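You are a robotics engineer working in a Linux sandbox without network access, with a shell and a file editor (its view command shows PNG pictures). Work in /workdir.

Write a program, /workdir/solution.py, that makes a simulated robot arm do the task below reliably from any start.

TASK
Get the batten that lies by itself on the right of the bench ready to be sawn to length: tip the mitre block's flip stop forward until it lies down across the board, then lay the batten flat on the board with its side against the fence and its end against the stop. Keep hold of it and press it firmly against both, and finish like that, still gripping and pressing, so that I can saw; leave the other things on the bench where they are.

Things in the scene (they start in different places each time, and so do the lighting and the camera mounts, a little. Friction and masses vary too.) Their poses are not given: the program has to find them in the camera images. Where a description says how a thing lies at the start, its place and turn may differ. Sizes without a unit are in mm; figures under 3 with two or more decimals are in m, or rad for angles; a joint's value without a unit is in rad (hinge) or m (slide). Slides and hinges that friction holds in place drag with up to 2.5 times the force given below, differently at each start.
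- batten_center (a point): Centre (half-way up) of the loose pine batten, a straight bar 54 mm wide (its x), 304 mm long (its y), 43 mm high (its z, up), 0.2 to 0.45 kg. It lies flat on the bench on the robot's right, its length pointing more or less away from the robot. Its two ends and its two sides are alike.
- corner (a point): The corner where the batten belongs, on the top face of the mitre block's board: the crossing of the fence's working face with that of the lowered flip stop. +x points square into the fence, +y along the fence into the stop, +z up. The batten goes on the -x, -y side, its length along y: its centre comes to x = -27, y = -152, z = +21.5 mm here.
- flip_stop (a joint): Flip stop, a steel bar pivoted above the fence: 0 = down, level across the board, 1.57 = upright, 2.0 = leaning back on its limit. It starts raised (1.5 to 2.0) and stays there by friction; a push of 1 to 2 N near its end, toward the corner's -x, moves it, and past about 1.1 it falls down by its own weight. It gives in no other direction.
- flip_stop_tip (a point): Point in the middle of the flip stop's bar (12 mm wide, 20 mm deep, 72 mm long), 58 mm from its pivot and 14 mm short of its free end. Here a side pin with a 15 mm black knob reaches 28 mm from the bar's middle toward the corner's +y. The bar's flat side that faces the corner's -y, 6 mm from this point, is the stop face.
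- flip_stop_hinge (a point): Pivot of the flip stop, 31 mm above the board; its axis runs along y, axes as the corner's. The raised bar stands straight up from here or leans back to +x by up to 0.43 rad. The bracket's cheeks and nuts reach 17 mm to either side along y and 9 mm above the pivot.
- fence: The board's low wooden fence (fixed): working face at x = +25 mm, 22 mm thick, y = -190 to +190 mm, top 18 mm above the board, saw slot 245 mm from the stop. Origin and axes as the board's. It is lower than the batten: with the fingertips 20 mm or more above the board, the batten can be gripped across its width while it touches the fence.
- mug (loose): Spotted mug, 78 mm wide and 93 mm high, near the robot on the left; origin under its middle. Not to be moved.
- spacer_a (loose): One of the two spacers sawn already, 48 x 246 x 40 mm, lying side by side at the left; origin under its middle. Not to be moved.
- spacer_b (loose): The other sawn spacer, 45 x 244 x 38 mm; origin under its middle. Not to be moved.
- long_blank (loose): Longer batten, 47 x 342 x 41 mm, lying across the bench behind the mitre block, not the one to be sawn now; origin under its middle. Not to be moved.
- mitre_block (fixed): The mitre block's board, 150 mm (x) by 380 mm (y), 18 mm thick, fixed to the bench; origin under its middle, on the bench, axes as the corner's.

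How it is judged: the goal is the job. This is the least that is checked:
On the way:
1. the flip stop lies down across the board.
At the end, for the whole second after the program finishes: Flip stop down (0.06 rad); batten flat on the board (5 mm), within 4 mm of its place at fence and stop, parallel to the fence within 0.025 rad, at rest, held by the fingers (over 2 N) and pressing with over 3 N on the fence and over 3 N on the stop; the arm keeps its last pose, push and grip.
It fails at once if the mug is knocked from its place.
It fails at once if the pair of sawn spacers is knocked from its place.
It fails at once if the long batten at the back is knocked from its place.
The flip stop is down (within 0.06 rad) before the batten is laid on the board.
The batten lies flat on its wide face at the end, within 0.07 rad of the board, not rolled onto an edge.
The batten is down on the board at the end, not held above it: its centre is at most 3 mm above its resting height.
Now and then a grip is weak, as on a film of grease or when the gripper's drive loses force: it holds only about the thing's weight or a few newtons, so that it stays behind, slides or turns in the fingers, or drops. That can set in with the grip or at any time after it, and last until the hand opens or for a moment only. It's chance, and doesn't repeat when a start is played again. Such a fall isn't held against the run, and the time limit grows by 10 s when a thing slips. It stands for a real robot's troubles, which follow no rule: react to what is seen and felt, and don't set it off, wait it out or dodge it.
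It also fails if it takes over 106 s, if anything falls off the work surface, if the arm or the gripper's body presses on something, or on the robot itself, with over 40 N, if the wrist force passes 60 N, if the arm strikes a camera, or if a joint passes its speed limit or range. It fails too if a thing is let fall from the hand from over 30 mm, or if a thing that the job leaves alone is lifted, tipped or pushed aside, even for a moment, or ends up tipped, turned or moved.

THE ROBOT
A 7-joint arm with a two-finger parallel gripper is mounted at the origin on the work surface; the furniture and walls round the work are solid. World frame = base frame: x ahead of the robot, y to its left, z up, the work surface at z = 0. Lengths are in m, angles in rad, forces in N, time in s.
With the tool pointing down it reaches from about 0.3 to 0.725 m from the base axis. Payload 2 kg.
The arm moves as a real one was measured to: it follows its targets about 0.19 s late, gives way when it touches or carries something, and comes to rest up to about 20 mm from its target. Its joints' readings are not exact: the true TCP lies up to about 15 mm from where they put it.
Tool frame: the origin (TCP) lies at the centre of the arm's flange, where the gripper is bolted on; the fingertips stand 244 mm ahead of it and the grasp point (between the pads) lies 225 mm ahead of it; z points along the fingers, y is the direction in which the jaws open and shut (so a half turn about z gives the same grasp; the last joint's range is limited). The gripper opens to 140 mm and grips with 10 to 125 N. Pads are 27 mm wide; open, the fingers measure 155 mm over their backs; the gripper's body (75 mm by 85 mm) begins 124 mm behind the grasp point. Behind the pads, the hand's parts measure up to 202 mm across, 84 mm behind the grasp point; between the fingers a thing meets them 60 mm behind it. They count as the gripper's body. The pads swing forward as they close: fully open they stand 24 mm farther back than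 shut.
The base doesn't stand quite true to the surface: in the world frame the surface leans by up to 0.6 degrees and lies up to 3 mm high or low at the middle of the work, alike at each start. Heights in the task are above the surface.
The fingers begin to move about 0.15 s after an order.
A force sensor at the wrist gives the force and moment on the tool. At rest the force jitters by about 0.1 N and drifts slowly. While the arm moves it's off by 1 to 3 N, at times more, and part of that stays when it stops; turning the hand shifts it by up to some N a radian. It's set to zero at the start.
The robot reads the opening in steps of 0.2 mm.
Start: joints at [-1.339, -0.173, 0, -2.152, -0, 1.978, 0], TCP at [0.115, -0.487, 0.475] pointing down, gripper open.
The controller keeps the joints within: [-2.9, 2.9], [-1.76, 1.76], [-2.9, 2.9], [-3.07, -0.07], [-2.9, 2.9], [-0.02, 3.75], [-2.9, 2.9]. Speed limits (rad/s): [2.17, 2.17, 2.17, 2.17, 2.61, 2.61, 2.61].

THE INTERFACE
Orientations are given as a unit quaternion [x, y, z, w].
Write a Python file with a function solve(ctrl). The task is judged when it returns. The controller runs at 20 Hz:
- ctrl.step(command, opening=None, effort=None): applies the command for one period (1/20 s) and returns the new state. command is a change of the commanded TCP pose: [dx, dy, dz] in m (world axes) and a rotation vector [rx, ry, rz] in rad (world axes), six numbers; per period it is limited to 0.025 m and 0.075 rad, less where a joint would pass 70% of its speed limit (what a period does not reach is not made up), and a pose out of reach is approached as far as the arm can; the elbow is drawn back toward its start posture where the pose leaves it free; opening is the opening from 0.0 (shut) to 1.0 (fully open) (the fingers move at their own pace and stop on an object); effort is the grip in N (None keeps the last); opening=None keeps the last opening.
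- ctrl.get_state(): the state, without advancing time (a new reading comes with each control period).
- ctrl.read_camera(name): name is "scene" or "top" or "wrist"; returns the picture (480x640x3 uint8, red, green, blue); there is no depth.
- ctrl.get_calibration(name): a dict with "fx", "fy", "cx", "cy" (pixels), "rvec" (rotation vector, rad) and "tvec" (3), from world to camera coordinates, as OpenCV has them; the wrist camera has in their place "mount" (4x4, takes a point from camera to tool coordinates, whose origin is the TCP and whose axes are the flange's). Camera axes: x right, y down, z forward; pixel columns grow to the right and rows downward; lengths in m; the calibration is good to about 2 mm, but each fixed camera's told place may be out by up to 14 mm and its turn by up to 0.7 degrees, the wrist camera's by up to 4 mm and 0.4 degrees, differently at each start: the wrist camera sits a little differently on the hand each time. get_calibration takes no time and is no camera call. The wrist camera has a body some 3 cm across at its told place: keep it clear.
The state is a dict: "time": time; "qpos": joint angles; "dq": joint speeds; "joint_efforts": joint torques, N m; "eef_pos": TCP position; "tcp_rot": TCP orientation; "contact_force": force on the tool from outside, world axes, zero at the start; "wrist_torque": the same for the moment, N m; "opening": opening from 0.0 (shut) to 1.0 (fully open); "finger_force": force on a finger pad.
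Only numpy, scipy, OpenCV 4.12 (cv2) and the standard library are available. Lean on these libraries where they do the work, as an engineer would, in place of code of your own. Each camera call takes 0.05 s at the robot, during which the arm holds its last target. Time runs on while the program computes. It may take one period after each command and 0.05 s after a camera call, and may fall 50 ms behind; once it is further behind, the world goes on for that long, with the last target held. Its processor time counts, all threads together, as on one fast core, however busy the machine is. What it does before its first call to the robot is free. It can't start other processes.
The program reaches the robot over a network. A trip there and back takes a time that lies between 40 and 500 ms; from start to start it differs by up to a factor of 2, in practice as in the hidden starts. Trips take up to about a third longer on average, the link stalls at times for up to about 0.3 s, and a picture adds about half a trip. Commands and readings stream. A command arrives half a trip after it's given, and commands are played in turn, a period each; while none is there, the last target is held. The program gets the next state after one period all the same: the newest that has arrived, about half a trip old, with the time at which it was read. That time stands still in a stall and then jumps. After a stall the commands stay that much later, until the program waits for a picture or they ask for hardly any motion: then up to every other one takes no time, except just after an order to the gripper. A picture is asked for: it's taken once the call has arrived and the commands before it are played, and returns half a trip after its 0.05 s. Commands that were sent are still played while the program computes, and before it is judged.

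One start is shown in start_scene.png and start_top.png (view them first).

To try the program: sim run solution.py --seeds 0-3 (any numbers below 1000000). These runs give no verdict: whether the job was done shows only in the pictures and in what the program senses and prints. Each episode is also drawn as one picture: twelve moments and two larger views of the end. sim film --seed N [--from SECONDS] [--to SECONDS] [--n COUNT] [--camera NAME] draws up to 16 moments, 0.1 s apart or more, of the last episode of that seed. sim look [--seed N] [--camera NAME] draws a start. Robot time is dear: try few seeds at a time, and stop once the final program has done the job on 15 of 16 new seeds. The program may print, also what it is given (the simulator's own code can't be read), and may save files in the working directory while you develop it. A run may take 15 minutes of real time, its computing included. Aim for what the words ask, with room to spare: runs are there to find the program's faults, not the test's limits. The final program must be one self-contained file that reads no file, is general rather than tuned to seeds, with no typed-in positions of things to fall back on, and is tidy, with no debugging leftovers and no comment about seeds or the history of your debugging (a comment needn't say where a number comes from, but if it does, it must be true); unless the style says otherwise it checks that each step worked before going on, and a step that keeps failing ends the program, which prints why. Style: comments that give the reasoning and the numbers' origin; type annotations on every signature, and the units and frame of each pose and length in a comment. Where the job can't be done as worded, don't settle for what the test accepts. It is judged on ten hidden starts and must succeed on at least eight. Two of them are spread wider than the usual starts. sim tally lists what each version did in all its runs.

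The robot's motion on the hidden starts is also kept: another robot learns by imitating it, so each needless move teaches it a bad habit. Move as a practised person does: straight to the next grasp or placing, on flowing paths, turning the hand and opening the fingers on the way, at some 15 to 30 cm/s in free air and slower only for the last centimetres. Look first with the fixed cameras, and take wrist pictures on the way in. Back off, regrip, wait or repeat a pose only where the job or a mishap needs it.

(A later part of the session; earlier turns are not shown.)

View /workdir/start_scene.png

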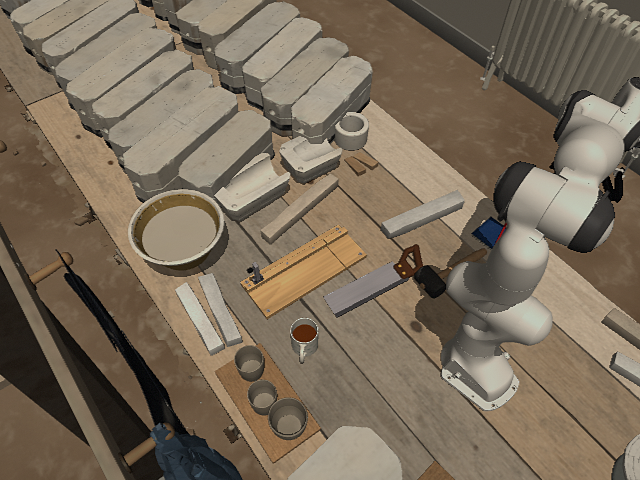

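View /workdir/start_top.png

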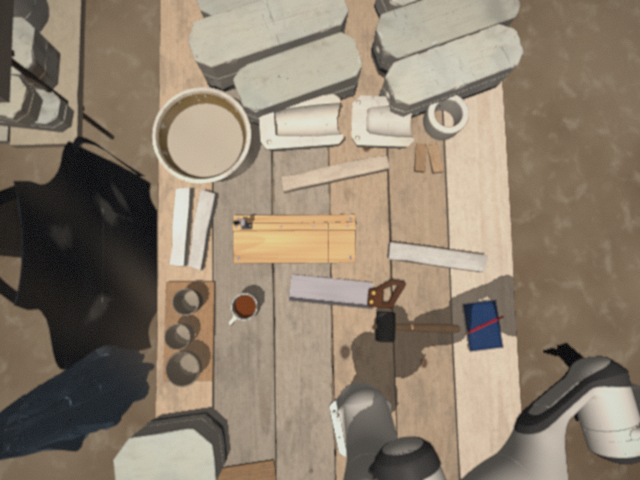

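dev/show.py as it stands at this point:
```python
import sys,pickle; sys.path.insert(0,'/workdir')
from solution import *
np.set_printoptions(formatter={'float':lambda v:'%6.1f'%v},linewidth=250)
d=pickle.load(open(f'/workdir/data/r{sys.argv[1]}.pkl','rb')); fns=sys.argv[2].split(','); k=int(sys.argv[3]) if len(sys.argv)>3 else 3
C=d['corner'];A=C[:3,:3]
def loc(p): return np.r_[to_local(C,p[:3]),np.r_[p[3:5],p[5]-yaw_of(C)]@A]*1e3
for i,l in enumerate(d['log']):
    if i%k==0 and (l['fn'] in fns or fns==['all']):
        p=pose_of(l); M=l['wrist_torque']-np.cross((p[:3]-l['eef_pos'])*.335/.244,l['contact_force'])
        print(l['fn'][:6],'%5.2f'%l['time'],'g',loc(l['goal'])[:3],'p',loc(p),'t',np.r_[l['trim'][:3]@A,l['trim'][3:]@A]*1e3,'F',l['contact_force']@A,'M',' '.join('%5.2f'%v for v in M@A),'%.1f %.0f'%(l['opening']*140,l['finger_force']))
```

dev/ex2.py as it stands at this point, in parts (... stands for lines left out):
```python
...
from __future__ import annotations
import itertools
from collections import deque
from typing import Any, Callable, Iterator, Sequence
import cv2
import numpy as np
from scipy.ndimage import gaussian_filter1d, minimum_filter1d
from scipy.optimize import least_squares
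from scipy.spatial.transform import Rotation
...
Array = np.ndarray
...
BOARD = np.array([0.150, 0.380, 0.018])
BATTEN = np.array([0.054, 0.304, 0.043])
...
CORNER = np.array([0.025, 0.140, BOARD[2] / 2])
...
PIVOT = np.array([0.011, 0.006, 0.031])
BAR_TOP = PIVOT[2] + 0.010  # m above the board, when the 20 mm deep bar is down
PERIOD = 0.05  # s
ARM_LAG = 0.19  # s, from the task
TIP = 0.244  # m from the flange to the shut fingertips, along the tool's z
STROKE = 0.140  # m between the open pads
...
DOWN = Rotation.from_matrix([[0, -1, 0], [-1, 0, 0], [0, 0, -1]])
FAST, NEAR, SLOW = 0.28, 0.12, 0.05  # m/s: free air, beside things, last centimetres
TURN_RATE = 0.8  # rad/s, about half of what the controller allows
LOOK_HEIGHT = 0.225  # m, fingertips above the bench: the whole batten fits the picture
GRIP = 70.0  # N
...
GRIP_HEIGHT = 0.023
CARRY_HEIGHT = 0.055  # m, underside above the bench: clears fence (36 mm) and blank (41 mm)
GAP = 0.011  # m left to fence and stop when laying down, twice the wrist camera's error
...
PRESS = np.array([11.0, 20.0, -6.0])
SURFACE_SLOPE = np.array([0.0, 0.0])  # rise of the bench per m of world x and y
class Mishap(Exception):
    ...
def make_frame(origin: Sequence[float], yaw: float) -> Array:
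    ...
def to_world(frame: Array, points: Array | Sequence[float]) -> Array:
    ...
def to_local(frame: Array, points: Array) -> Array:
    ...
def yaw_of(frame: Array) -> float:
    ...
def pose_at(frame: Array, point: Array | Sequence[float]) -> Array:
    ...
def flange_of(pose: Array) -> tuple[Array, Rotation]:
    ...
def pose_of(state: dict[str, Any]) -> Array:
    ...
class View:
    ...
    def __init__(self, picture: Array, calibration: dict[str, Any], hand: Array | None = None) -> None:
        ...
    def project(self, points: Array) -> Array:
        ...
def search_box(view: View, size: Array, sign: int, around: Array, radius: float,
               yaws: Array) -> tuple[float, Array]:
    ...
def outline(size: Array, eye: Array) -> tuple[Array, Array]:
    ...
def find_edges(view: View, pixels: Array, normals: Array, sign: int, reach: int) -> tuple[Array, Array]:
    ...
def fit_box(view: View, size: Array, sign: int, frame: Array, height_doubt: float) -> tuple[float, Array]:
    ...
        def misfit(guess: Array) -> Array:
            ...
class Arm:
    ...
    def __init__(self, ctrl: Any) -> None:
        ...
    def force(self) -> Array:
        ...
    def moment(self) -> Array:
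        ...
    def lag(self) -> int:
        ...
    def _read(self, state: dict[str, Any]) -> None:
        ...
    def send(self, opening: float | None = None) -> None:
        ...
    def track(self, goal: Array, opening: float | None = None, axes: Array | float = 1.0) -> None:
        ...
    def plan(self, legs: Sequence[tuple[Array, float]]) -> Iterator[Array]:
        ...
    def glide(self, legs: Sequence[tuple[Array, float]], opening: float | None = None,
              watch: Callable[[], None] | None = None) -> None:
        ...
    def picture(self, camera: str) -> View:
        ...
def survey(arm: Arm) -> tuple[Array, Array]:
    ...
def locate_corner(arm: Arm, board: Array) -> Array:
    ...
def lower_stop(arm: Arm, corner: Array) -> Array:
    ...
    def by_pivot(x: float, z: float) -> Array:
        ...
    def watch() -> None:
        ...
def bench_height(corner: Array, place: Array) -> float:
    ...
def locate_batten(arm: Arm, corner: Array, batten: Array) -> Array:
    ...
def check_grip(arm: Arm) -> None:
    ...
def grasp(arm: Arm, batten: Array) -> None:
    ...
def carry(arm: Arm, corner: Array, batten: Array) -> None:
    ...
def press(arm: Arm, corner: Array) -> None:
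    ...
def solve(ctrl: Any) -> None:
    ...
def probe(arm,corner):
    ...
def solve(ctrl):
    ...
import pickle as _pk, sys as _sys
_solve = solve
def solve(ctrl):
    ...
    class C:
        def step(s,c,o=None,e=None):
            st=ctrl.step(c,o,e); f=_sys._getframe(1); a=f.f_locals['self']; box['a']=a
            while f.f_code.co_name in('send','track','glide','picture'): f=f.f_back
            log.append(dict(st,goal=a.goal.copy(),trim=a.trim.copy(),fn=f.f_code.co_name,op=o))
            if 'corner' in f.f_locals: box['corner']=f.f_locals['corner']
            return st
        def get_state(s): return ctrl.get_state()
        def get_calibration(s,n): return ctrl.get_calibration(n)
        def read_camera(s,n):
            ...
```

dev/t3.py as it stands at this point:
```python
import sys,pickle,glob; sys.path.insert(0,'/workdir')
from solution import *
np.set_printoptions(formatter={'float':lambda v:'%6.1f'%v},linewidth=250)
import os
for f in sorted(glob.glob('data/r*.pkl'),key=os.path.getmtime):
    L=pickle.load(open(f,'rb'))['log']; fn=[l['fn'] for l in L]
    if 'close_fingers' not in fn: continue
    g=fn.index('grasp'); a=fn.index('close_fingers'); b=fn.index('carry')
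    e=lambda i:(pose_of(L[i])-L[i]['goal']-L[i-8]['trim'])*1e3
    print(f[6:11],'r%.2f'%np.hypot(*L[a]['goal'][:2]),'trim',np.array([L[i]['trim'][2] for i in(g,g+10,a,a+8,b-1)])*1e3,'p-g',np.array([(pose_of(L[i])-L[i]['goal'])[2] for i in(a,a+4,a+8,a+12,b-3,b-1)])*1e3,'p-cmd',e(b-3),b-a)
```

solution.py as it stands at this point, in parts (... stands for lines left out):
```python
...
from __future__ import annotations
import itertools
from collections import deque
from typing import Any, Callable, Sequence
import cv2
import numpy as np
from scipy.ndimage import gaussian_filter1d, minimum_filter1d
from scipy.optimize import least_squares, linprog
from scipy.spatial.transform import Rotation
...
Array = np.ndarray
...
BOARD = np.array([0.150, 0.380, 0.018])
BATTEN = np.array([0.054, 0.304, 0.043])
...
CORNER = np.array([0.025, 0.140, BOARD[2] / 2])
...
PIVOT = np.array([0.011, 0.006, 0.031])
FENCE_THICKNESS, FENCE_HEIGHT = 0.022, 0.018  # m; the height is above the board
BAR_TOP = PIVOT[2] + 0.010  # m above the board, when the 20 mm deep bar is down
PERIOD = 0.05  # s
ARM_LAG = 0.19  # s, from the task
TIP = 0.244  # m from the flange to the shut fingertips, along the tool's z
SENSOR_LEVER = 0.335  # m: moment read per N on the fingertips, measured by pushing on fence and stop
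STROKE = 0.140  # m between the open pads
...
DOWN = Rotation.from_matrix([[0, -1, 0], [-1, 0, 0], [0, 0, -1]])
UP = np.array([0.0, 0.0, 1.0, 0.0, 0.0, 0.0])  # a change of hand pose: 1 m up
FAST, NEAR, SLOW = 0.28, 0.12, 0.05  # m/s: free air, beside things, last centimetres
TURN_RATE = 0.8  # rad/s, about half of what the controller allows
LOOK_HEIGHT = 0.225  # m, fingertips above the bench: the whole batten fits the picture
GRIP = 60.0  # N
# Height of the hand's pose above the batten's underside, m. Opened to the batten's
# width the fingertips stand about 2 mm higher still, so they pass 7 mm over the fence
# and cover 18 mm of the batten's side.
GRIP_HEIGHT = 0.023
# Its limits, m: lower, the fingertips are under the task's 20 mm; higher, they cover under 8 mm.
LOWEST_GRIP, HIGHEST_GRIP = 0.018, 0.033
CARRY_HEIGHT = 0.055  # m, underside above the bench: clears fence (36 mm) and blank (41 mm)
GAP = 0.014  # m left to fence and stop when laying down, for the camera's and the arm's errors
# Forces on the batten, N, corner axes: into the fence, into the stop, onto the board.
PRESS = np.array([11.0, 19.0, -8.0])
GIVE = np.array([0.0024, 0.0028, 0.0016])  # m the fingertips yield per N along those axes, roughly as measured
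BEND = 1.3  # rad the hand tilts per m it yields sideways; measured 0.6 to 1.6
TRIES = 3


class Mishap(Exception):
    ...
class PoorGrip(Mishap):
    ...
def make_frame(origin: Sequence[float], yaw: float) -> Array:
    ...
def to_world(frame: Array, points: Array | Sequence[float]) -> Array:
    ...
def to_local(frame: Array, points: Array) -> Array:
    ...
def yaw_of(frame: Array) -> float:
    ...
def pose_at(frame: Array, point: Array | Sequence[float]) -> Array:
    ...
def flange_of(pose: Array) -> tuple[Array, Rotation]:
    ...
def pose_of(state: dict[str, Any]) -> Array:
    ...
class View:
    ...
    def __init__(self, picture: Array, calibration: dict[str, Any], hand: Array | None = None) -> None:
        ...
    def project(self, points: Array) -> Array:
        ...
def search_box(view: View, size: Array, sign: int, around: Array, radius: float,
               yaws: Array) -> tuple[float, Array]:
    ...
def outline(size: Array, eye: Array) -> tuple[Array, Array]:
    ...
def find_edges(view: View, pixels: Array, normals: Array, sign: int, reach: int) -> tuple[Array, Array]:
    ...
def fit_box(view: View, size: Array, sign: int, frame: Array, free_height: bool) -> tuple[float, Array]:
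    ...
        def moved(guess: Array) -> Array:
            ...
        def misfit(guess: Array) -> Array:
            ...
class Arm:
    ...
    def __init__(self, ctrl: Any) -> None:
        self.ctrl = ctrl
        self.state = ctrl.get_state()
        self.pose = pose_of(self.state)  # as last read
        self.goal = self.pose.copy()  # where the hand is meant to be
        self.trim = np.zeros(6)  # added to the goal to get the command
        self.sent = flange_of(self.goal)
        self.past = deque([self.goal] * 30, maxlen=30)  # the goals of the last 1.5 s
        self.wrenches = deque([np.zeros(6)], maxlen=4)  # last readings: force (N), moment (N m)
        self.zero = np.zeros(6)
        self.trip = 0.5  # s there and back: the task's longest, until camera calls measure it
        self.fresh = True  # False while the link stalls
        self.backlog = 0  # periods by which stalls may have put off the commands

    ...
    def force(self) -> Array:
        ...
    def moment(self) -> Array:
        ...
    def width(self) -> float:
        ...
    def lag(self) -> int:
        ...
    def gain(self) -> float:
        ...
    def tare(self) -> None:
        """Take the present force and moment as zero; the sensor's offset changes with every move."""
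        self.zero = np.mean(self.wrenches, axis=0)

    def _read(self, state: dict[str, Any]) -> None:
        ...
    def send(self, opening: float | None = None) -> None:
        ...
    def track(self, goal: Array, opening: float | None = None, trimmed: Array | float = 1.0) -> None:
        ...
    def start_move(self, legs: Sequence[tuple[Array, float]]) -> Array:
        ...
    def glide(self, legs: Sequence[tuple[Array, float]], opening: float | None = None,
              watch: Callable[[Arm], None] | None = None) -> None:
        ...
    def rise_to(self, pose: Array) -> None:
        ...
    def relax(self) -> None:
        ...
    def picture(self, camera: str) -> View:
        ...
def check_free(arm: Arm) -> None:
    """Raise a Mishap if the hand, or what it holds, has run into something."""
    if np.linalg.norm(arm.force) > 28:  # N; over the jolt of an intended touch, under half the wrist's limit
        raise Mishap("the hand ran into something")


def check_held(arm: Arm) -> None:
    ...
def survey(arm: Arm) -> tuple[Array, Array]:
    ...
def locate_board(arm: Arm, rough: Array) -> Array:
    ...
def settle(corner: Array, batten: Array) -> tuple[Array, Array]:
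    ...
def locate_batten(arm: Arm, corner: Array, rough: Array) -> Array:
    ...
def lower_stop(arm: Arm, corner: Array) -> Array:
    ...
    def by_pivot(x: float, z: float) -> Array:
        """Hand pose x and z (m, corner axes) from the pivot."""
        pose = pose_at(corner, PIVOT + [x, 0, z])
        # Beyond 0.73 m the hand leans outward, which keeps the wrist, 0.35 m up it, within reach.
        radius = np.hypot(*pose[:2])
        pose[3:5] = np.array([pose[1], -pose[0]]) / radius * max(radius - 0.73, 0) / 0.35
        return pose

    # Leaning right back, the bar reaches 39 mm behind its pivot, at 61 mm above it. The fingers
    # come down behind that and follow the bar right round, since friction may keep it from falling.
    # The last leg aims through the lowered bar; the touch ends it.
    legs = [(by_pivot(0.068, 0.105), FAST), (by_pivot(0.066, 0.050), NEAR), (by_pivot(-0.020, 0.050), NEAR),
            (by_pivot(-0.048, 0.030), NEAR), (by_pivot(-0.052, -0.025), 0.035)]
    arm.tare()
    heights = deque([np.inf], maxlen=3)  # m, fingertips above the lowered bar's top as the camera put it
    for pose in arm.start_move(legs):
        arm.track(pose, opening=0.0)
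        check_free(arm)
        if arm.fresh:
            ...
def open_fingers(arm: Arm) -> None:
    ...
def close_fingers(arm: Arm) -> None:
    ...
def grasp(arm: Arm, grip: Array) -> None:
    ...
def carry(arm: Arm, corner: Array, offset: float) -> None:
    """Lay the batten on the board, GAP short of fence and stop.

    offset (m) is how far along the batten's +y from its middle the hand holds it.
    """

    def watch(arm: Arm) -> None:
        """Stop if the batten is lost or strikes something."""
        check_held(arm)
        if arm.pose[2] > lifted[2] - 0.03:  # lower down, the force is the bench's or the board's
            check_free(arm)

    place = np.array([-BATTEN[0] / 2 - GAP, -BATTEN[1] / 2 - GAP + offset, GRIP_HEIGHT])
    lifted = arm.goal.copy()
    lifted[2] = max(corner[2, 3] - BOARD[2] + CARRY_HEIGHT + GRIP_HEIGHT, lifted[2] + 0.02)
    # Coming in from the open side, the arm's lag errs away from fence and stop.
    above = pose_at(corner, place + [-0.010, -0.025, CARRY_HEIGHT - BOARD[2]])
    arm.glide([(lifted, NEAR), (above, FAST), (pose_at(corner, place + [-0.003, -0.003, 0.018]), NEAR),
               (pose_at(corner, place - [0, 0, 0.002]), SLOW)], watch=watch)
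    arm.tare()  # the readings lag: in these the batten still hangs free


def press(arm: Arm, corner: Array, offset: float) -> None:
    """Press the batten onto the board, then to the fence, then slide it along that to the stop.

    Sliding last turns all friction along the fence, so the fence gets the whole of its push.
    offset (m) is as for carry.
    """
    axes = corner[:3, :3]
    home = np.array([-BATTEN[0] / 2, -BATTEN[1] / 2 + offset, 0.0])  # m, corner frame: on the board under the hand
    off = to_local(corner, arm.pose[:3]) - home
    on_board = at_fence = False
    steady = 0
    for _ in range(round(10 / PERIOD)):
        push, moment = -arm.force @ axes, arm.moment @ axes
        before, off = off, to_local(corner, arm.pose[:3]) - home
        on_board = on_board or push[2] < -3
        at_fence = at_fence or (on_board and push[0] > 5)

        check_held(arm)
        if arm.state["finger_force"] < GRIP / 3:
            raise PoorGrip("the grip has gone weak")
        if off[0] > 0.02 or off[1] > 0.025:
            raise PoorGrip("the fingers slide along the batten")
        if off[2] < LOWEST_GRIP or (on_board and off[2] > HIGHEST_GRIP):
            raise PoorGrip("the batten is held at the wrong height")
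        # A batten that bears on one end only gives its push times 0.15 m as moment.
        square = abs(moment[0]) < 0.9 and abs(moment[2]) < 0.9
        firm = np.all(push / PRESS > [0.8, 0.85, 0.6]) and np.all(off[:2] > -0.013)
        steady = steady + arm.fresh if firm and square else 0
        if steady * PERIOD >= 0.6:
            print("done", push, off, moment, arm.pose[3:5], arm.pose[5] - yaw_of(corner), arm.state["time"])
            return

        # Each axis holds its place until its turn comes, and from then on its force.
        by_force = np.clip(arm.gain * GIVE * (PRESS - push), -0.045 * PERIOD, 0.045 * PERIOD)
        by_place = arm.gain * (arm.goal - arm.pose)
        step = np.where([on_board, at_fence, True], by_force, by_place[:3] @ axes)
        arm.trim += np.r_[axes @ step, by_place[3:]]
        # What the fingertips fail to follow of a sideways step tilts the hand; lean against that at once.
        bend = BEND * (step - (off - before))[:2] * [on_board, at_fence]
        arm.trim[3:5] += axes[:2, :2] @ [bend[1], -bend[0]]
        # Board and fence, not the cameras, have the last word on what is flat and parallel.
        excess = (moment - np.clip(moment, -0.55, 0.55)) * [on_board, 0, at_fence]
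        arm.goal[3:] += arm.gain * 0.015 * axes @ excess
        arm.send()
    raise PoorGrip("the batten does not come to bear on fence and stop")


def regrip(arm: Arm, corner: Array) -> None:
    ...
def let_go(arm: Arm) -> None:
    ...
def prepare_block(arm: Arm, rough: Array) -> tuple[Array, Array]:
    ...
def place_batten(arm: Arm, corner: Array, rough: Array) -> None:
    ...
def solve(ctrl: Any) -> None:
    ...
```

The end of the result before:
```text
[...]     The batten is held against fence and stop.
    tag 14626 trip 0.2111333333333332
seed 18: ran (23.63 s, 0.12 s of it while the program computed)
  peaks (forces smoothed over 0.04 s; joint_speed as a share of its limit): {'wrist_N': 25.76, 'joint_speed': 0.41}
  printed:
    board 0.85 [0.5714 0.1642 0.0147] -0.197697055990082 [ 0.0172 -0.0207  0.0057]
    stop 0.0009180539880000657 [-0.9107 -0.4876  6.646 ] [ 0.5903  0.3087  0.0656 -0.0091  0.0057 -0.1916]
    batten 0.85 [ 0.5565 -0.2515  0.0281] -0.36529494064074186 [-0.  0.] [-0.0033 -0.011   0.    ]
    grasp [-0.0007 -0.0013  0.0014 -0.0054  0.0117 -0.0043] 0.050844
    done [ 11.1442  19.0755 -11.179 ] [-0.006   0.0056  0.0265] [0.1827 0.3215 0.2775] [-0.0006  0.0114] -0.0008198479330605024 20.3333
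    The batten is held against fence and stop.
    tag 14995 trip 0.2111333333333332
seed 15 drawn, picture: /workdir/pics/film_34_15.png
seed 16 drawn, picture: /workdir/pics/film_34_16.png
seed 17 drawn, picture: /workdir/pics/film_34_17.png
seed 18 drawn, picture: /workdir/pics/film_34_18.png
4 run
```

```bash
cd /workdir; python3 dev/show.py 14000 carry,relax,let_go,open_fingers 1 | sed -n '30,90p' | cut -c1-200;  python3 dev/show.py 12199 press,solve 3
```

```text
carry 16.31 g [ -39.4 -301.9   60.0] p [ -20.1 -417.9   46.1   16.3    2.5   97.4] t [  -0.3    0.6   -1.1    3.0   -1.3    1.2] F [   0.1    1.0   -4.3] M -0.28 -0.13 -0.01 50.4 63
carry 16.36 g [ -40.9 -288.0   60.0] p [ -22.4 -402.6   45.5   16.7    4.4   94.0] t [  -0.3    0.6   -1.0    3.0   -1.3    1.1] F [   0.5    1.1   -4.8] M -0.31  0.01  0.00 50.4 63
carry 16.41 g [ -42.4 -274.0   60.0] p [ -24.7 -387.9   45.1   16.9    6.0   90.2] t [  -0.3    0.6   -1.0    2.9   -1.4    1.1] F [   0.2    0.8   -4.4] M -0.20 -0.05 -0.01 50.4 63
carry 16.45 g [ -43.9 -260.1   60.0] p [ -26.7 -376.1   44.9   16.9    6.8   86.5] t [  -0.3    0.6   -1.0    2.9   -1.4    1.0] F [   0.5    0.6   -5.0] M -0.18  0.04  0.00 50.4 63
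carry 16.51 g [ -45.3 -246.4   59.9] p [ -29.5 -360.1   45.0   16.9    7.3   81.1] t [  -0.3    0.6   -0.9    2.8   -1.4    1.0] F [   0.5    0.5   -3.7] M -0.15 -0.06  0.00 50.4 63
carry 16.56 g [ -46.6 -233.1   59.7] p [ -32.3 -346.6   45.0   16.7    7.7   76.2] t [  -0.3    0.6   -0.9    2.8   -1.4    0.9] F [   0.1    0.4   -4.3] M -0.11 -0.11  0.00 50.4 63
carry 16.58 g [ -47.6 -220.7   59.1] p [ -33.8 -340.0   45.0   16.5    7.9   73.8] t [  -0.3    0.6   -0.9    2.8   -1.4    0.9] F [   0.3   -0.3   -3.6] M  0.14 -0.11 -0.01 50.4 63
carry 16.66 g [ -48.2 -209.5   58.0] p [ -38.7 -320.4   45.1   15.9    8.3   66.3] t [  -0.3    0.6   -0.8    2.7   -1.4    0.8] F [   0.4   -0.5   -3.2] M  0.17  0.00  0.00 50.4 63
carry 16.68 g [ -48.4 -199.8   56.3] p [ -40.4 -313.9   45.2   15.6    8.2   63.8] t [  -0.3    0.6   -0.8    2.7   -1.4    0.8] F [  -0.4   -0.3   -3.7] M  0.10 -0.30 -0.01 50.4 63
carry 16.76 g [ -48.2 -191.7   54.0] p [ -45.0 -294.3   46.3   15.2    6.2   56.2] t [  -0.3    0.6   -0.8    2.7   -1.5    0.7] F [  -0.8   -0.4   -2.9] M  0.14 -0.31  0.01 50.4 55
carry 16.80 g [ -47.5 -185.3   51.2] p [ -47.5 -283.5   47.0   14.6    4.9   52.4] t [  -0.3    0.6   -0.8    2.6   -1.5    0.7] F [  -0.0   -0.8   -4.0] M  0.23 -0.07 -0.01 49.7 66
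carry 16.86 g [ -46.7 -180.3   48.1] p [ -50.7 -268.2   48.1   14.3    3.1   46.7] t [  -0.3    0.6   -0.7    2.6   -1.5    0.7] F [   0.4   -0.5   -4.3] M  0.18  0.05 -0.00 49.7 66
carry 16.91 g [ -45.7 -176.7   44.8] p [ -53.0 -255.1   49.0   14.0    1.7   42.1] t [  -0.3    0.6   -0.7    2.6   -1.5    0.6] F [  -0.4   -0.3   -4.3] M  0.13 -0.18 -0.00 49.7 66
carry 16.95 g [ -44.8 -174.0   41.7] p [ -54.7 -244.3   49.7   13.9    0.7   38.5] t [  -0.3    0.6   -0.7    2.6   -1.5    0.6] F [  -0.5   -0.4   -3.4] M  0.19 -0.23 -0.00 49.7 66
carry 16.98 g [ -44.0 -172.0   38.7] p [ -55.6 -237.9   50.0   13.9    0.2   36.4] t [  -0.2    0.6   -0.7    2.5   -1.5    0.5] F [  -0.3   -0.8   -2.0] M  0.33 -0.18 -0.00 49.7 66
carry 17.06 g [ -43.4 -170.7   35.9] p [ -58.0 -217.8   50.1   14.1   -1.3   30.4] t [  -0.2    0.6   -0.6    2.5   -1.5    0.5] F [  -0.3    1.3   -3.1] M -0.27 -0.13 -0.01 49.7 66
carry 17.11 g [ -42.9 -169.8   33.3] p [ -58.8 -207.1   49.4   14.4   -1.9   27.6] t [  -0.2    0.6   -0.6    2.4   -1.5    0.4] F [  -0.1    1.7   -2.8] M -0.34 -0.08 -0.01 49.7 66
carry 17.16 g [ -42.5 -169.3   30.8] p [ -59.3 -197.8   48.0   14.5   -1.9   25.4] t [  -0.1    0.6   -0.6    2.4   -1.5    0.3] F [  -0.3    1.7   -3.2] M -0.31 -0.16 -0.00 49.7 66
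carry 17.21 g [ -42.1 -168.9   28.5] p [ -59.5 -190.3   45.8   14.0   -0.7   23.7] t [  -0.1    0.6   -0.5    2.3   -1.5    0.2] F [  -0.5    1.1   -3.3] M -0.09 -0.24 -0.01 49.7 66
carry 17.26 g [ -41.8 -168.6   26.4] p [ -59.5 -184.4   43.1   13.0    1.5   22.4] t [   0.0    0.6   -0.5    2.2   -1.5    0.1] F [  -1.0    1.0   -3.5] M -0.09 -0.42 -0.01 49.7 66
carry 17.30 g [ -41.5 -168.3   24.6] p [ -59.4 -180.8   40.4   12.0    4.1   21.5] t [   0.1    0.7   -0.4    2.1   -1.5   -0.2] F [  -0.4    0.8   -4.0] M -0.05 -0.22 -0.01 49.7 66
carry 17.36 g [ -41.3 -168.1   23.1] p [ -59.1 -177.2   36.3   10.2    8.5   20.5] t [   0.3    0.7   -0.3    1.9   -1.5   -0.5] F [  -0.3    0.5   -3.7] M  0.04 -0.24 -0.00 49.7 66
carry 17.38 g [ -41.2 -168.0   22.1] p [ -58.6 -176.1   34.8    9.4    9.8   20.3] t [   0.5    0.7   -0.2    1.7   -1.7   -0.8] F [ -12.2   -8.3   43.1] M  0.22 -0.85  0.18 49.7 70
relax 17.44 g [ -40.7 -167.3   22.0] p [ -55.8 -174.0   35.3    9.3    7.9   19.0] t [   0.0    0.0    0.0    0.0    0.0    0.0] F [   0.7    0.4   -2.2] M  0.06 -0.18 -0.01 49.7 66
relax 17.50 g [ -41.3 -167.5   22.3] p [ -53.6 -172.6   35.0   10.1    6.8   18.0] t [   0.0    0.0    0.0    0.0    0.0    0.0] F [  -1.4   -1.5    6.3] M  0.20 -0.09  0.01 49.7 66
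relax 17.54 g [ -42.5 -168.1   23.2] p [ -52.3 -172.0   35.0   10.7    5.9   17.2] t [   0.0    0.0    0.0    0.0    0.0    0.0] F [  -2.0   -1.2    6.7] M  0.02 -0.13  0.02 49.7 66
relax 17.59 g [ -44.4 -169.1   24.6] p [ -51.0 -171.4   35.0   11.0    5.1   16.6] t [   0.0    0.0    0.0    0.0    0.0    0.0] F [  -1.7   -1.3    6.7] M  0.13 -0.12 -0.00 49.7 66
relax 17.65 g [ -47.0 -170.3   26.5] p [ -50.0 -171.0   34.9   11.1    4.3   16.0] t [   0.0    0.0    0.0    0.0    0.0    0.0] F [  -1.9   -1.0    8.1] M  0.01 -0.22  0.01 49.7 67
relax 17.71 g [ -49.9 -171.8   28.6] p [ -49.2 -170.7   34.9   11.0    3.6   15.6] t [   0.0    0.0    0.0    0.0    0.0    0.0] F [  -1.9   -1.1    8.0] M  0.08 -0.28 -0.00 49.7 67
relax 17.74 g [ -52.8 -173.2   30.6] p [ -48.9 -170.6   34.9   10.8    3.3   15.3] t [   0.0    0.0    0.0    0.0    0.0    0.0] F [  -1.6   -1.2    8.3] M  0.09 -0.13  0.01 49.7 67
relax 17.80 g [ -55.3 -174.4   32.4] p [ -48.4 -170.4   34.9   10.5    2.6   15.2] t [   0.0    0.0    0.0    0.0    0.0    0.0] F [  -2.0   -1.2    8.5] M  0.05 -0.18 -0.00 49.7 67
relax 17.85 g [ -57.1 -175.3   33.7] p [ -48.2 -170.3   34.9   10.1    2.2   15.3] t [   0.0    0.0    0.0    0.0    0.0    0.0] F [  -1.9   -0.9    8.5] M  0.06 -0.23 -0.02 49.7 67
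relax 17.90 g [ -58.1 -175.8   34.5] p [ -48.1 -170.3   34.9    9.7    2.0   15.6] t [   0.0    0.0    0.0    0.0    0.0    0.0] F [  -2.3   -0.8    9.3] M -0.05 -0.24 -0.03 49.7 67
relax 17.93 g [ -58.6 -176.1   34.8] p [ -48.1 -170.3   34.8    9.4    1.8   15.7] t [   0.0    0.0    0.0    0.0    0.0    0.0] F [  -2.5   -1.3   10.1] M  0.07 -0.20 -0.05 49.7 67
relax 18.01 g [ -58.6 -176.1   34.8] p [ -48.1 -170.3   34.8    9.0    1.5   15.9] t [   0.0    0.0    0.0    0.0    0.0    0.0] F [  -2.2   -0.6    9.5] M  0.05 -0.25 -0.06 49.7 67
relax 18.06 g [ -58.6 -176.1   34.8] p [ -48.1 -170.2   34.9    8.7    1.3   16.1] t [   0.0    0.0    0.0    0.0    0.0    0.0] F [  -1.9   -0.6    8.0] M  0.08 -0.25 -0.08 49.7 67
relax 18.10 g [ -58.6 -176.1   34.8] p [ -48.1 -170.2   34.9    8.6    1.2   16.2] t [   0.0    0.0    0.0    0.0    0.0    0.0] F [  -1.7   -0.2    7.0] M  0.03 -0.25 -0.10 49.7 66
relax 18.16 g [ -58.6 -176.1   34.8] p [ -48.1 -170.3   34.9    8.3    1.1   16.3] t [   0.0    0.0    0.0    0.0    0.0    0.0] F [  -0.8    0.6    5.1] M  0.06 -0.31 -0.12 49.7 66
relax 18.20 g [ -58.6 -176.1   34.8] p [ -48.2 -170.3   34.9    8.1    1.0   16.4] t [   0.0    0.0    0.0    0.0    0.0    0.0] F [   0.4    0.9    3.8] M  0.12 -0.31 -0.05 49.7 66
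let_go 18.25 g [ -58.6 -176.1   33.1] p [ -48.3 -170.4   34.9    7.8    0.9   16.5] t [  -0.5   -0.3    0.0    0.1    0.4    0.2] F [   0.7    1.0    3.6] M  0.14 -0.29 -0.02 49.7 66
let_go 18.31 g [ -58.6 -176.1   31.3] p [ -48.4 -170.6   34.9    7.3    0.8   16.6] t [  -0.9   -0.5    0.0    0.1    0.8    0.3] F [   0.9    1.1    3.3] M  0.12 -0.23  0.01 49.7 66
let_go 18.36 g [ -58.6 -176.1   29.6] p [ -48.5 -170.7   34.9    6.9    0.7   16.7] t [  -1.4   -0.8    0.0    0.2    1.2    0.5] F [   1.0    0.9    3.4] M  0.19 -0.18  0.01 49.7 66
let_go 18.41 g [ -58.6 -176.1   27.8] p [ -48.6 -170.9   34.9    6.4    0.6   16.7] t [  -1.8   -1.0    0.0    0.3    1.6    0.7] F [   0.9    0.9    3.1] M  0.21 -0.20  0.01 49.7 66
let_go 18.44 g [ -58.6 -176.1   26.1] p [ -48.7 -171.0   34.9    6.1    0.5   16.8] t [  -2.3   -1.2    0.0    0.5    2.0    0.8] F [   0.8    0.9    3.2] M  0.22 -0.22  0.00 49.7 66
let_go 18.51 g [ -58.6 -176.1   24.3] p [ -48.8 -171.2   34.9    5.5    0.2   17.0] t [  -2.7   -1.5    0.0    0.6    2.4    1.0] F [   0.8    1.0    3.4] M  0.20 -0.23  0.00 49.7 66
let_go 18.56 g [ -58.6 -176.1   22.6] p [ -48.9 -171.3   34.9    5.0    0.1   17.1] t [  -3.2   -1.7    0.0    0.8    2.9    1.1] F [   0.7    1.4    3.6] M  0.12 -0.27 -0.01 49.7 66
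let_go 18.59 g [ -58.6 -176.1   20.8] p [ -48.9 -171.3   34.9    4.7    0.0   17.2] t [  -3.6   -1.9    0.0    1.0    3.3    1.3] F [   0.6    1.3    4.1] M  0.16 -0.32 -0.01 49.7 66
relax 18.66 g [ -62.1 -177.9   21.0] p [ -49.1 -171.5   34.8    4.1   -0.1   17.4] t [   0.0    0.0    0.0    0.0    0.0    0.0] F [   0.9    1.4    5.2] M  0.21 -0.30 -0.01 49.7 66
relax 18.70 g [ -61.7 -177.7   21.4] p [ -49.1 -171.5   34.8    3.8   -0.2   17.5] t [   0.0    0.0    0.0    0.0    0.0    0.0] F [   1.0    1.6    5.7] M  0.17 -0.31 -0.01 49.7 66
relax 18.73 g [ -60.8 -177.3   22.4] p [ -49.2 -171.6   34.8    3.6   -0.2   17.4] t [   0.0    0.0    0.0    0.0    0.0    0.0] F [   0.9    1.6    6.1] M  0.19 -0.34  0.00 49.7 66
relax 18.79 g [ -59.3 -176.5   24.0] p [ -49.2 -171.6   34.7    3.7   -0.7   17.2] t [   0.0    0.0    0.0    0.0    0.0    0.0] F [   0.6    1.5    7.4] M  0.18 -0.34  0.02 49.7 67
relax 18.84 g [ -57.4 -175.5   26.0] p [ -49.3 -171.6   34.7    3.9   -1.5   17.2] t [   0.0    0.0    0.0    0.0    0.0    0.0] F [   0.6    1.6    8.6] M  0.09 -0.31  0.05 49.7 67
relax 18.90 g [ -55.2 -174.5   28.3] p [ -49.3 -171.6   34.6    4.2   -2.5   17.0] t [   0.0    0.0    0.0    0.0    0.0    0.0] F [   0.3    1.3    9.8] M  0.15 -0.36  0.07 49.7 67
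relax 18.96 g [ -53.1 -173.4   30.5] p [ -49.4 -171.6   34.6    4.8   -3.8   16.9] t [   0.0    0.0    0.0    0.0    0.0    0.0] F [   0.4    1.1   10.3] M  0.26 -0.34  0.09 49.7 67
relax 19.01 g [ -51.3 -172.5   32.4] p [ -49.5 -171.5   34.6    5.1   -4.8   16.9] t [   0.0    0.0    0.0    0.0    0.0    0.0] F [   0.4    1.2    9.9] M  0.24 -0.37  0.07 49.7 67
relax 19.04 g [ -50.0 -171.9   33.8] p [ -49.5 -171.6   34.6    5.2   -5.4   16.9] t [   0.0    0.0    0.0    0.0    0.0    0.0] F [   0.2    1.3    9.5] M  0.19 -0.44  0.07 49.7 67
relax 19.08 g [ -49.3 -171.5   34.5] p [ -49.5 -171.5   34.6    5.2   -5.8   17.0] t [   0.0    0.0    0.0    0.0    0.0    0.0] F [   0.1    1.3    9.0] M  0.21 -0.44  0.06 49.7 67
relax 19.16 g [ -49.0 -171.4   34.8] p [ -49.5 -171.5   34.6    4.7   -6.1   17.2] t [   0.0    0.0    0.0    0.0    0.0    0.0] F [   0.3    1.4    8.4] M  0.21 -0.37  0.03 49.7 67
relax 19.20 g [ -48.9 -171.3   34.9] p [ -49.4 -171.5   34.6    4.5   -6.4   17.4] t [   0.0    0.0    0.0    0.0    0.0    0.0] F [   0.5    1.5    7.4] M  0.22 -0.36  0.00 49.7 67
relax 19.25 g [ -48.9 -171.3   34.9] p [ -49.4 -171.5   34.7    4.1   -6.6   17.6] t [   0.0    0.0    0.0    0.0    0.0    0.0] F [   0.6    1.4    6.4] M  0.28 -0.35 -0.02 49.7 66
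relax 19.31 g [ -48.9 -171.3   34.9] p [ -49.3 -171.4   34.7    3.8   -7.0   17.9] t [   0.0    0.0    0.0    0.0    0.0    0.0] F [  -0.1    1.2    5.2] M  0.24 -0.32 -0.05 49.7 66
press 17.30 g [ -41.0 -166.3   21.0] p [ -51.8 -168.1   24.8    4.0   18.1   17.3] t [   3.2    2.5    1.0    1.1  -13.4   -3.7] F [  -0.6   -0.1   -1.9] M  0.13 -0.36  0.04 50.8 64
press 17.45 g [ -41.0 -166.3   21.0] p [ -51.0 -168.0   24.4    3.6   15.9   16.6] t [   9.6    9.2   -1.1    8.3  -22.3   -7.6] F [  -3.1   -0.7    5.2] M  0.21 -0.38  0.10 50.8 64
press 17.59 g [ -41.0 -166.3   21.0] p [ -50.5 -167.8   24.5    3.2   14.1   15.4] t [  15.2   16.0   -1.7   16.2  -32.6  -11.2] F [  -2.1   -0.8    1.3] M  0.31 -0.39  0.06 50.8 64
press 17.74 g [ -41.0 -166.3   21.0] p [ -47.8 -165.9   24.3    5.4    5.9   11.2] t [  21.3   22.7   -3.2   22.6  -40.7  -14.4] F [  -1.9   -1.3    2.6] M  0.18 -0.29  0.03 50.8 64
press 17.90 g [ -41.0 -166.3   21.0] p [ -43.7 -162.1   24.4    8.7   -2.9    7.9] t [  27.4   29.5   -4.2   25.7  -44.4  -16.6] F [  -2.2   -2.1    4.2] M  0.21  0.02  0.08 50.8 64
press 18.05 g [ -41.0 -166.3   21.0] p [ -38.7 -157.0   24.7   12.8  -12.0    5.2] t [  33.4   36.2   -4.9   26.6  -45.3  -18.2] F [  -2.7   -2.0    5.3] M -0.05 -0.06  0.08 50.8 64
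press 18.19 g [ -41.0 -166.3   21.0] p [ -33.4 -151.5   25.0   16.4  -18.6    2.7] t [  39.3   43.0   -5.1   25.3  -43.0  -19.2] F [  -2.1   -2.8    5.8] M  0.00  0.18  0.09 50.8 64
press 18.35 g [ -41.0 -166.3   21.0] p [ -31.3 -148.9   25.0   14.7  -17.1   -2.4] t [  43.7   49.7   -3.6   24.2  -38.8  -19.2] F [  -7.7   -6.7   10.9] M  0.04  0.54  0.16 50.8 65
press 18.50 g [ -41.0 -166.3   21.0] p [ -31.0 -147.9   24.9    9.6  -10.9   -2.4] t [  46.6   56.5   -1.9   28.8  -38.8  -18.6] F [  -9.5   -8.7   11.9] M  0.10  0.36  0.21 50.8 65
press 18.65 g [ -41.0 -166.3   21.0] p [ -30.5 -148.0   24.7    0.3    1.6   -2.6] t [  48.5   62.7    0.0   35.0  -39.1  -18.1] F [ -11.7  -11.3   12.4] M  0.50  0.07  0.26 50.8 65
press 18.79 g [ -41.0 -166.3   21.0] p [ -30.3 -147.9   25.0   -6.2   11.4   -2.4] t [  48.9   67.0    2.1   41.1  -40.5  -17.5] F [ -13.2  -14.0   11.7] M  0.77 -0.39  0.28 50.8 65
press 18.95 g [ -41.0 -166.3   21.0] p [ -30.2 -147.9   25.2  -10.2   19.0   -2.3] t [  49.0   70.1    4.0   46.7  -43.4  -17.0] F [ -13.9  -15.5   11.3] M  0.79 -0.45  0.27 50.8 65
press 19.10 g [ -41.0 -166.3   21.0] p [ -30.1 -147.8   25.3  -12.9   23.7   -1.7] t [  48.7   72.2    5.7   51.9  -47.5  -16.5] F [ -14.0  -17.0   10.8] M  0.86 -0.43  0.35 50.8 65
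press 19.24 g [ -41.0 -166.3   21.0] p [ -30.0 -147.7   25.4  -14.1   24.7   -1.2] t [  48.4   73.4    7.2   56.6  -52.4  -16.2] F [ -14.1  -17.7   10.2] M  0.89 -0.47  0.44 50.8 65
press 19.40 g [ -41.0 -166.3   21.0] p [ -30.0 -147.7   25.4  -14.9   24.4   -0.7] t [  48.0   74.2    8.8   61.3  -57.4  -15.9] F [ -14.5  -18.4   11.4] M  0.92 -0.35  0.35 50.8 65
press 19.55 g [ -41.0 -166.3   21.0] p [ -30.0 -147.6   25.4  -15.6   24.1   -0.2] t [  47.4   74.6   10.7   65.6  -62.1  -15.8] F [ -14.7  -18.8   12.2] M  0.88 -0.29  0.41 50.8 65
solve 19.70 g [ -41.0 -166.3   21.0] p [ -30.0 -147.6   25.4  -16.2   23.9    0.1] t [  47.1   74.7   11.4   67.2  -63.5  -15.8] F [ -14.8  -18.7   12.5] M  0.87 -0.25  0.38 50.8 65
solve 19.84 g [ -41.0 -166.3   21.0] p [ -30.0 -147.6   25.4  -16.7   23.6    0.3] t [  47.1   74.7   11.4   67.2  -63.5  -15.8] F [ -14.6  -18.6   11.3] M  0.91 -0.25  0.36 50.8 65
solve 20.00 g [ -41.0 -166.3   21.0] p [ -30.0 -147.6   25.5  -16.6   23.7   -0.5] t [  47.1   74.7   11.4   67.2  -63.5  -15.8] F [ -14.2  -18.6   10.4] M  0.86 -0.18  0.51 50.8 65
solve 20.15 g [ -41.0 -166.3   21.0] p [ -30.0 -147.6   25.4  -16.9   23.5   -0.7] t [  47.1   74.7   11.4   67.2  -63.5  -15.8] F [ -14.2  -18.9   10.7] M  0.95 -0.19  0.55 50.8 65
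solve 20.30 g [ -41.0 -166.3   21.0] p [ -30.0 -147.6   25.4  -17.3   23.4   -1.0] t [  47.1   74.7   11.4   67.2  -63.5  -15.8] F [ -14.1  -19.0   10.8] M  0.97 -0.14  0.60 50.8 65
solve 20.45 g [ -41.0 -166.3   21.0] p [ -30.0 -147.6   25.5  -17.6   23.3   -1.2] t [  47.1   74.7   11.4   67.2  -63.5  -15.8] F [ -14.2  -19.1   10.8] M  1.01 -0.15  0.65 50.8 65
solve 20.60 g [ -41.0 -166.3   21.0] p [ -30.0 -147.6   25.4  -17.9   23.2   -1.4] t [  47.1   74.7   11.4   67.2  -63.5  -15.8] F [ -14.0  -18.9   10.8] M  0.96 -0.10  0.69 50.8 65
```

```bash
cd /workdir; python3 - <<'E'
s=open('solution.py').read()
def rep(a,b):
    global s
    assert s.count(a)==1,a
    s=s.replace(a,b)
def between(a,b,new):
    global s
    i=s.index(a); j=s.index(b,i); s=s[:i]+new+s[j:]
rep("maxlen=4)  # last readings","maxlen=9)  # last readings")
between("    @property\n    def force","    @property\n    def width",'''    @property
    def wrench(self) -> Array:
        """Force (N) and moment about the fingertips (N m) on the hand since the last tare, world axes.

        A median of three, so that the jolt of a first touch does not pass for a push.
        """
        return np.median(np.array(self.wrenches)[-3:], axis=0) - self.zero

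    @property
    def force(self) -> Array:
        """The force alone, N, world axes."""
        return self.wrench[:3]

''')
rep("self.zero = np.mean(","self.zero = np.median(")
rep("push, moment = -arm.force @ axes, arm.moment @ axes","push, moment = -arm.force @ axes, arm.wrench[3:] @ axes")
rep("> 28:  # N; over the jolt of an intended touch, under half the wrist's limit","> 22:  # N; over any push the moves need, far under the wrist's limit")
rep("""        if arm.pose[2] > lifted[2] - 0.03:  # lower down, the force is the bench's or the board's
            check_free(arm)
""","        check_free(arm)\n")
rep("CARRY_HEIGHT = 0.055  # m, underside above the bench: clears fence (36 mm) and blank (41 mm)","# The carried batten's underside above the bench, m. The loaded arm sags by up to 15 mm\n# and still clears the fence (36 mm) and the long batten (41 mm).\nCARRY_HEIGHT = 0.066")
rep("[-0.003, -0.003, 0.018]","[-0.003, -0.003, 0.022]")
rep("        at_fence = at_fence or (on_board and push[0] > 5)\n","        stalled = arm.fresh and off[0] - before[0] < 0.0003  # else the push may be friction on the board\n        at_fence = at_fence or (on_board and push[0] > 5.5 and stalled and off[0] > -SHORT)\n")
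rep("np.all(off[:2] > -0.013)","np.all(off[:2] > -SHORT)")
rep("# Forces on the batten","SHORT = 0.016  # m; stopped farther than this from where they were seen, it is not at fence or stop\n# Forces on the batten")
open('solution.py','w').write(s)
w=open('dev/wrap.txt').read()
w=w.replace("st=ctrl.step(c,o,e); f=_sys._getframe(1); a=f.f_locals['self']; box['a']=a","f=_sys._getframe(1); a=f.f_locals['self']; box['a']=a")
w=w.replace("            log.append(dict(st","""            if FAULT and f.f_code.co_name=='carry' and 'n' not in box and to_local(f.f_locals['corner'],a.goal[:3])[1]>FAULT[int(abs(ctrl.get_calibration('top')['tvec'][0])*1e5)]: box['n']=0; print('INJECT')
            if 'n' in box:
                box['n']+=1
                if box['n']<=4: o=0.5
                elif box['n']==5 and o is None: o=0.0
            st=ctrl.step(c,o,e)
            log.append(dict(st""")
open('dev/wrap.txt','w').write("\nFAULT={}\n"+w)
E
cat > dev/t4.py <<'E'
import sys,pickle,glob; sys.path.insert(0,'/workdir')
from solution import *
S={}
for f in glob.glob('data/r*.pkl'):
    d=pickle.load(open(f,'rb')); S[f]=[(d['pics'][i][1],d['cal'][n]) for i,n in enumerate(('top','scene'))]
for f,ps in S.items():
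    o=f[6:11]
    for im,c in ps:
        v=View(im,c)
        s,T=search_box(v,BOARD,1,np.array([.5,.1,.009]),.3,np.arange(-.8,.81,.08)); s2,T2=search_box(v,BATTEN,-1,np.array([.5,-.3,.0215]),.3,np.arange(-1.55,1.56,.1))
        v.lit=v.lit.copy(); c8=np.array(list(itertools.product((-.5,.5),repeat=3)))*(BATTEN+.02)
        cv2.fillConvexPoly(v.lit,cv2.convexHull(v.project(to_world(T2,c8)).astype(np.int32)),0)
        s3,T3=search_box(v,BATTEN,-1,np.array([.5,-.3,.0215]),.3,np.arange(-1.55,1.56,.1))
        o+=' | %.2f %s  %.2f %s %.2f next %.2f'%(s,T[:2,3].round(2),s2,T2[:2,3].round(2),yaw_of(T2),s3)
    print(o)
E
python3 dev/t4.py
cat solution.py dev/wrap.txt | sed 's/^FAULT={}/FAULT={14246:-0.50,15114:-0.40,14734:-0.34,14995:-0.25}/' > dev/fault.py; sim run dev/fault.py --seeds 9,13,14,18
```

```text
14995 | 0.55 [0.56 0.19]  0.77 [ 0.55 -0.22] -0.35 next 0.43 | 0.70 [0.55 0.18]  0.66 [ 0.54 -0.22] -0.35 next 0.45
12498 | 0.56 [0.57 0.12]  0.72 [ 0.52 -0.25] -0.05 next 0.43 | 0.74 [0.57 0.13]  0.81 [ 0.52 -0.22] 0.05 next 0.44
11632 | 0.55 [0.59 0.12]  0.70 [ 0.55 -0.32] 0.45 next 0.41 | 0.70 [0.59 0.11]  0.82 [ 0.55 -0.33] 0.45 next 0.46
10593 | 0.67 [0.52 0.19]  0.81 [ 0.58 -0.19] 0.05 next 0.43 | 0.74 [0.5 0.2]  0.80 [ 0.54 -0.17] 0.05 next 0.46
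14023 | 0.54 [0.58 0.13]  0.80 [ 0.48 -0.23] -0.35 next 0.43 | 0.66 [0.55 0.13]  0.73 [ 0.44 -0.21] -0.25 next 0.49
14734 | 0.61 [0.51 0.17]  0.76 [ 0.63 -0.29] -0.15 next 0.41 | 0.71 [0.51 0.17]  0.69 [ 0.62 -0.27] -0.15 next 0.43
14246 | 0.59 [0.53 0.18]  0.66 [ 0.61 -0.3 ] -0.25 next 0.43 | 0.80 [0.51 0.19]  0.67 [ 0.58 -0.27] -0.25 next 0.48
13799 | 0.47 [0.56 0.18]  0.67 [ 0.59 -0.21] -0.05 next 0.42 | 0.72 [0.56 0.18]  0.74 [ 0.6  -0.21] 0.05 next 0.43
14626 | 0.60 [0.52 0.22]  0.79 [ 0.48 -0.25] 0.05 next 0.40 | 0.82 [0.54 0.23]  0.82 [ 0.5  -0.24] 0.05 next 0.52
12297 | 0.53 [0.58 0.07]  0.73 [ 0.56 -0.3 ] 0.25 next 0.41 | 0.75 [0.58 0.07]  0.81 [ 0.55 -0.29] 0.25 next 0.46
12199 | 0.62 [0.5  0.15]  0.63 [ 0.57 -0.31] -0.35 next 0.43 | 0.80 [0.5  0.19]  0.63 [ 0.56 -0.26] -0.35 next 0.48
12482 | 0.43 [0.53 0.2 ]  0.62 [ 0.53 -0.26] -0.25 next 0.42 | 0.67 [0.54 0.19]  0.65 [ 0.54 -0.26] -0.15 next 0.46
15114 | 0.67 [0.6  0.19]  0.76 [ 0.64 -0.26] 0.05 next 0.43 | 0.83 [0.58 0.17]  0.76 [ 0.61 -0.26] 0.05 next 0.49
13471 | 0.45 [0.56 0.15]  0.63 [ 0.49 -0.24] -0.75 next 0.42 | 0.75 [0.57 0.14]  0.57 [ 0.5  -0.23] -0.65 next 0.45
12243 | 0.65 [0.53 0.22]  0.84 [ 0.55 -0.19] 0.15 next 0.42 | 0.80 [0.53 0.23]  0.90 [ 0.54 -0.18] 0.15 next 0.53
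14364 | 0.68 [0.53 0.21]  0.76 [ 0.55 -0.2 ] 0.15 next 0.42 | 0.80 [0.51 0.23]  0.86 [ 0.51 -0.16] 0.15 next 0.53
14001 | 0.61 [0.54 0.1 ]  0.80 [ 0.43 -0.3 ] -0.05 next 0.47 | 0.76 [0.55 0.09]  0.87 [ 0.43 -0.29] -0.05 next 0.50
10022 | 0.46 [0.53 0.2 ]  0.71 [ 0.46 -0.19] 0.05 next 0.42 | 0.75 [0.54 0.22]  0.82 [ 0.47 -0.17] 0.05 next 0.44
14000 | 0.50 [0.55 0.22]  0.73 [ 0.49 -0.15] -0.05 next 0.43 | 0.71 [0.53 0.22]  0.76 [ 0.46 -0.14] -0.05 next 0.45
seed 9: ran (30.23 s, 0.11 s of it while the program computed)
  peaks (forces smoothed over 0.04 s; joint_speed as a share of its limit): {'wrist_N': 25.93, 'joint_speed': 0.41}
  printed:
    board 0.875 [0.5348 0.1691 0.0126] 0.087090113510198 [ 0.0142 -0.0178  0.0036]
    stop 0.0024338260481117646 [-1.283  -1.7408  6.0062] [ 0.5117  0.311   0.065  -0.0124  0.0042  0.0942]
    batten 0.8625 [ 0.6093 -0.3162  0.0275] -0.2898461678636379 [-0.  0.] [ 0.0011 -0.0131  0.    ]
    grasp [ 0.0003 -0.      0.0007  0.0008  0.006  -0.0084] 0.050844
    INJECT
    Mishap: the pads are 69 mm apart, not the batten's width.
    batten 0.8375 [ 0.5919 -0.1727  0.0275] -0.15835330136525294 [-0.  0.] [0.003  0.0009 0.    ]
    grasp [ 0.0007  0.0007  0.0024 -0.0033  0.0065 -0.0031] 0.050844
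    done [ 12.2258  20.8869 -12.4721] [-0.0044  0.0066  0.0264] [ 0.1077  0.2354 -0.0786] [-0.0003  0.015 ] -0.003965734986389816 26.7583
    The batten is held against fence and stop.
    tag 14246 trip 0.18893333333333343
seed 13: ran (34.55 s, 0.1 s of it while the program computed)
  peaks (forces smoothed over 0.04 s; joint_speed as a share of its limit): {'wrist_N': 27.68, 'joint_speed': 0.45}
  printed:
    board 0.9375 [0.6035 0.1656 0.0147] -0.12387351169411903 [ 0.0168 -0.0153  0.0057]
    stop 0.0011149399939022128 [-0.3368 -0.4167  6.5961] [ 0.6112  0.3109  0.0658 -0.0091  0.0056 -0.118 ]
    batten 0.85 [ 0.6393 -0.2829  0.0283] 0.01534224733498298 [-0.  0.] [-0.0033 -0.004   0.    ]
    grasp [-0.0006 -0.0008  0.0005 -0.004   0.0103 -0.0091] 0.051984
    INJECT
    Mishap: the pads are 65 mm apart, not the batten's width.
    batten 0.8625 [ 0.6164 -0.0739  0.0544] 0.14211664802705376 [0.1782 0.0255] [0.0016 0.0134 0.0012]
    grasp [ 0.0022  0.0018 -0.0015  0.0042 -0.0046  0.0016] 0.052212
    done [ 10.4293  20.7899 -10.195 ] [-0.0085  0.0037  0.026 ] [0.1793 0.2387 0.5821] [0.0127 0.0192] 0.007572827819419162 30.7167
    The batten is held against fence and stop.
    tag 15114 trip 0.24446666666666642
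seed 14: ran (28.57 s, 0.12 s of it while the program computed)
  peaks (forces smoothed over 0.04 s; joint_speed as a share of its limit): {'wrist_N': 23.97, 'joint_speed': 0.39}
  printed:
    board 0.85 [0.5311 0.1442 0.0125] 0.12099599306142525 [ 0.0172 -0.0265  0.0035]
    stop 0.0021748663341332256 [-1.5963 -1.5072  6.5057] [ 0.5031  0.2846  0.0647 -0.0134  0.007   0.13  ]
    batten 0.8625 [ 0.6384 -0.3248  0.0272] -0.1591177952995397 [-0.  0.] [-0.0051 -0.0146  0.    ]
    grasp [ 0.0012  0.0006  0.0001  0.004   0.0012 -0.0076] 0.051984
    INJECT
    Mishap: the pads are 67 mm apart, not the batten's width.
    batten 0.825 [ 0.5392 -0.0291  0.0452] 0.24923985991235706 [-0.  0.] [-0.0181  0.0103 -0.0077]
    grasp [ 0.0008  0.001   0.0018  0.0019  0.0039 -0.0039] 0.050844
    done [ 11.0593  19.8865 -10.5723] [-0.0027  0.0011  0.0263] [ 0.2358  0.1101 -0.3047] [0.0018 0.0138] -0.005626921707570606 25.3417
    The batten is held against fence and stop.
    tag 14734 trip 0.1611333333333325
seed 18: ran (28.83 s, 0.12 s of it while the program computed)
  peaks (forces smoothed over 0.04 s; joint_speed as a share of its limit): {'wrist_N': 22.86, 'joint_speed': 0.41}
  printed:
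    board 0.85 [0.5714 0.1642 0.0147] -0.19770616320686538 [ 0.0172 -0.0207  0.0057]
    stop 0.0008871683635776201 [-0.883  -0.0187  6.9127] [ 0.5902  0.3088  0.0656 -0.0077  0.0021 -0.1934]
    batten 0.85 [ 0.5566 -0.2516  0.0281] -0.36494124501867764 [-0.  0.] [-0.0033 -0.0111  0.    ]
    grasp [-0.0005 -0.0012  0.0014 -0.005   0.0108 -0.004 ] 0.050844
    INJECT
    Mishap: the pads are 69 mm apart, not the batten's width.
    batten 0.8625 [0.5313 0.0867 0.0461] -0.18561024769754902 [-0.  0.] [-0.004   0.0092  0.    ]
    grasp [-0.0015 -0.0006  0.0015 -0.0042  0.009  -0.0041] 0.051984
    done [ 10.1925  18.8284 -10.1974] [-0.0061  0.0037  0.0264] [-0.1408  0.2582  0.1774] [-0.0002  0.0143] -0.0029809384374283043 25.5583
    The batten is held against fence and stop.
    tag 14995 trip 0.1943999999999998
seed 9 drawn, picture: /workdir/pics/film_38_9.png
seed 13 drawn, picture: /workdir/pics/film_38_13.png
seed 14 drawn, picture: /workdir/pics/film_38_14.png
seed 18 drawn, picture: /workdir/pics/film_38_18.png
4 run
```

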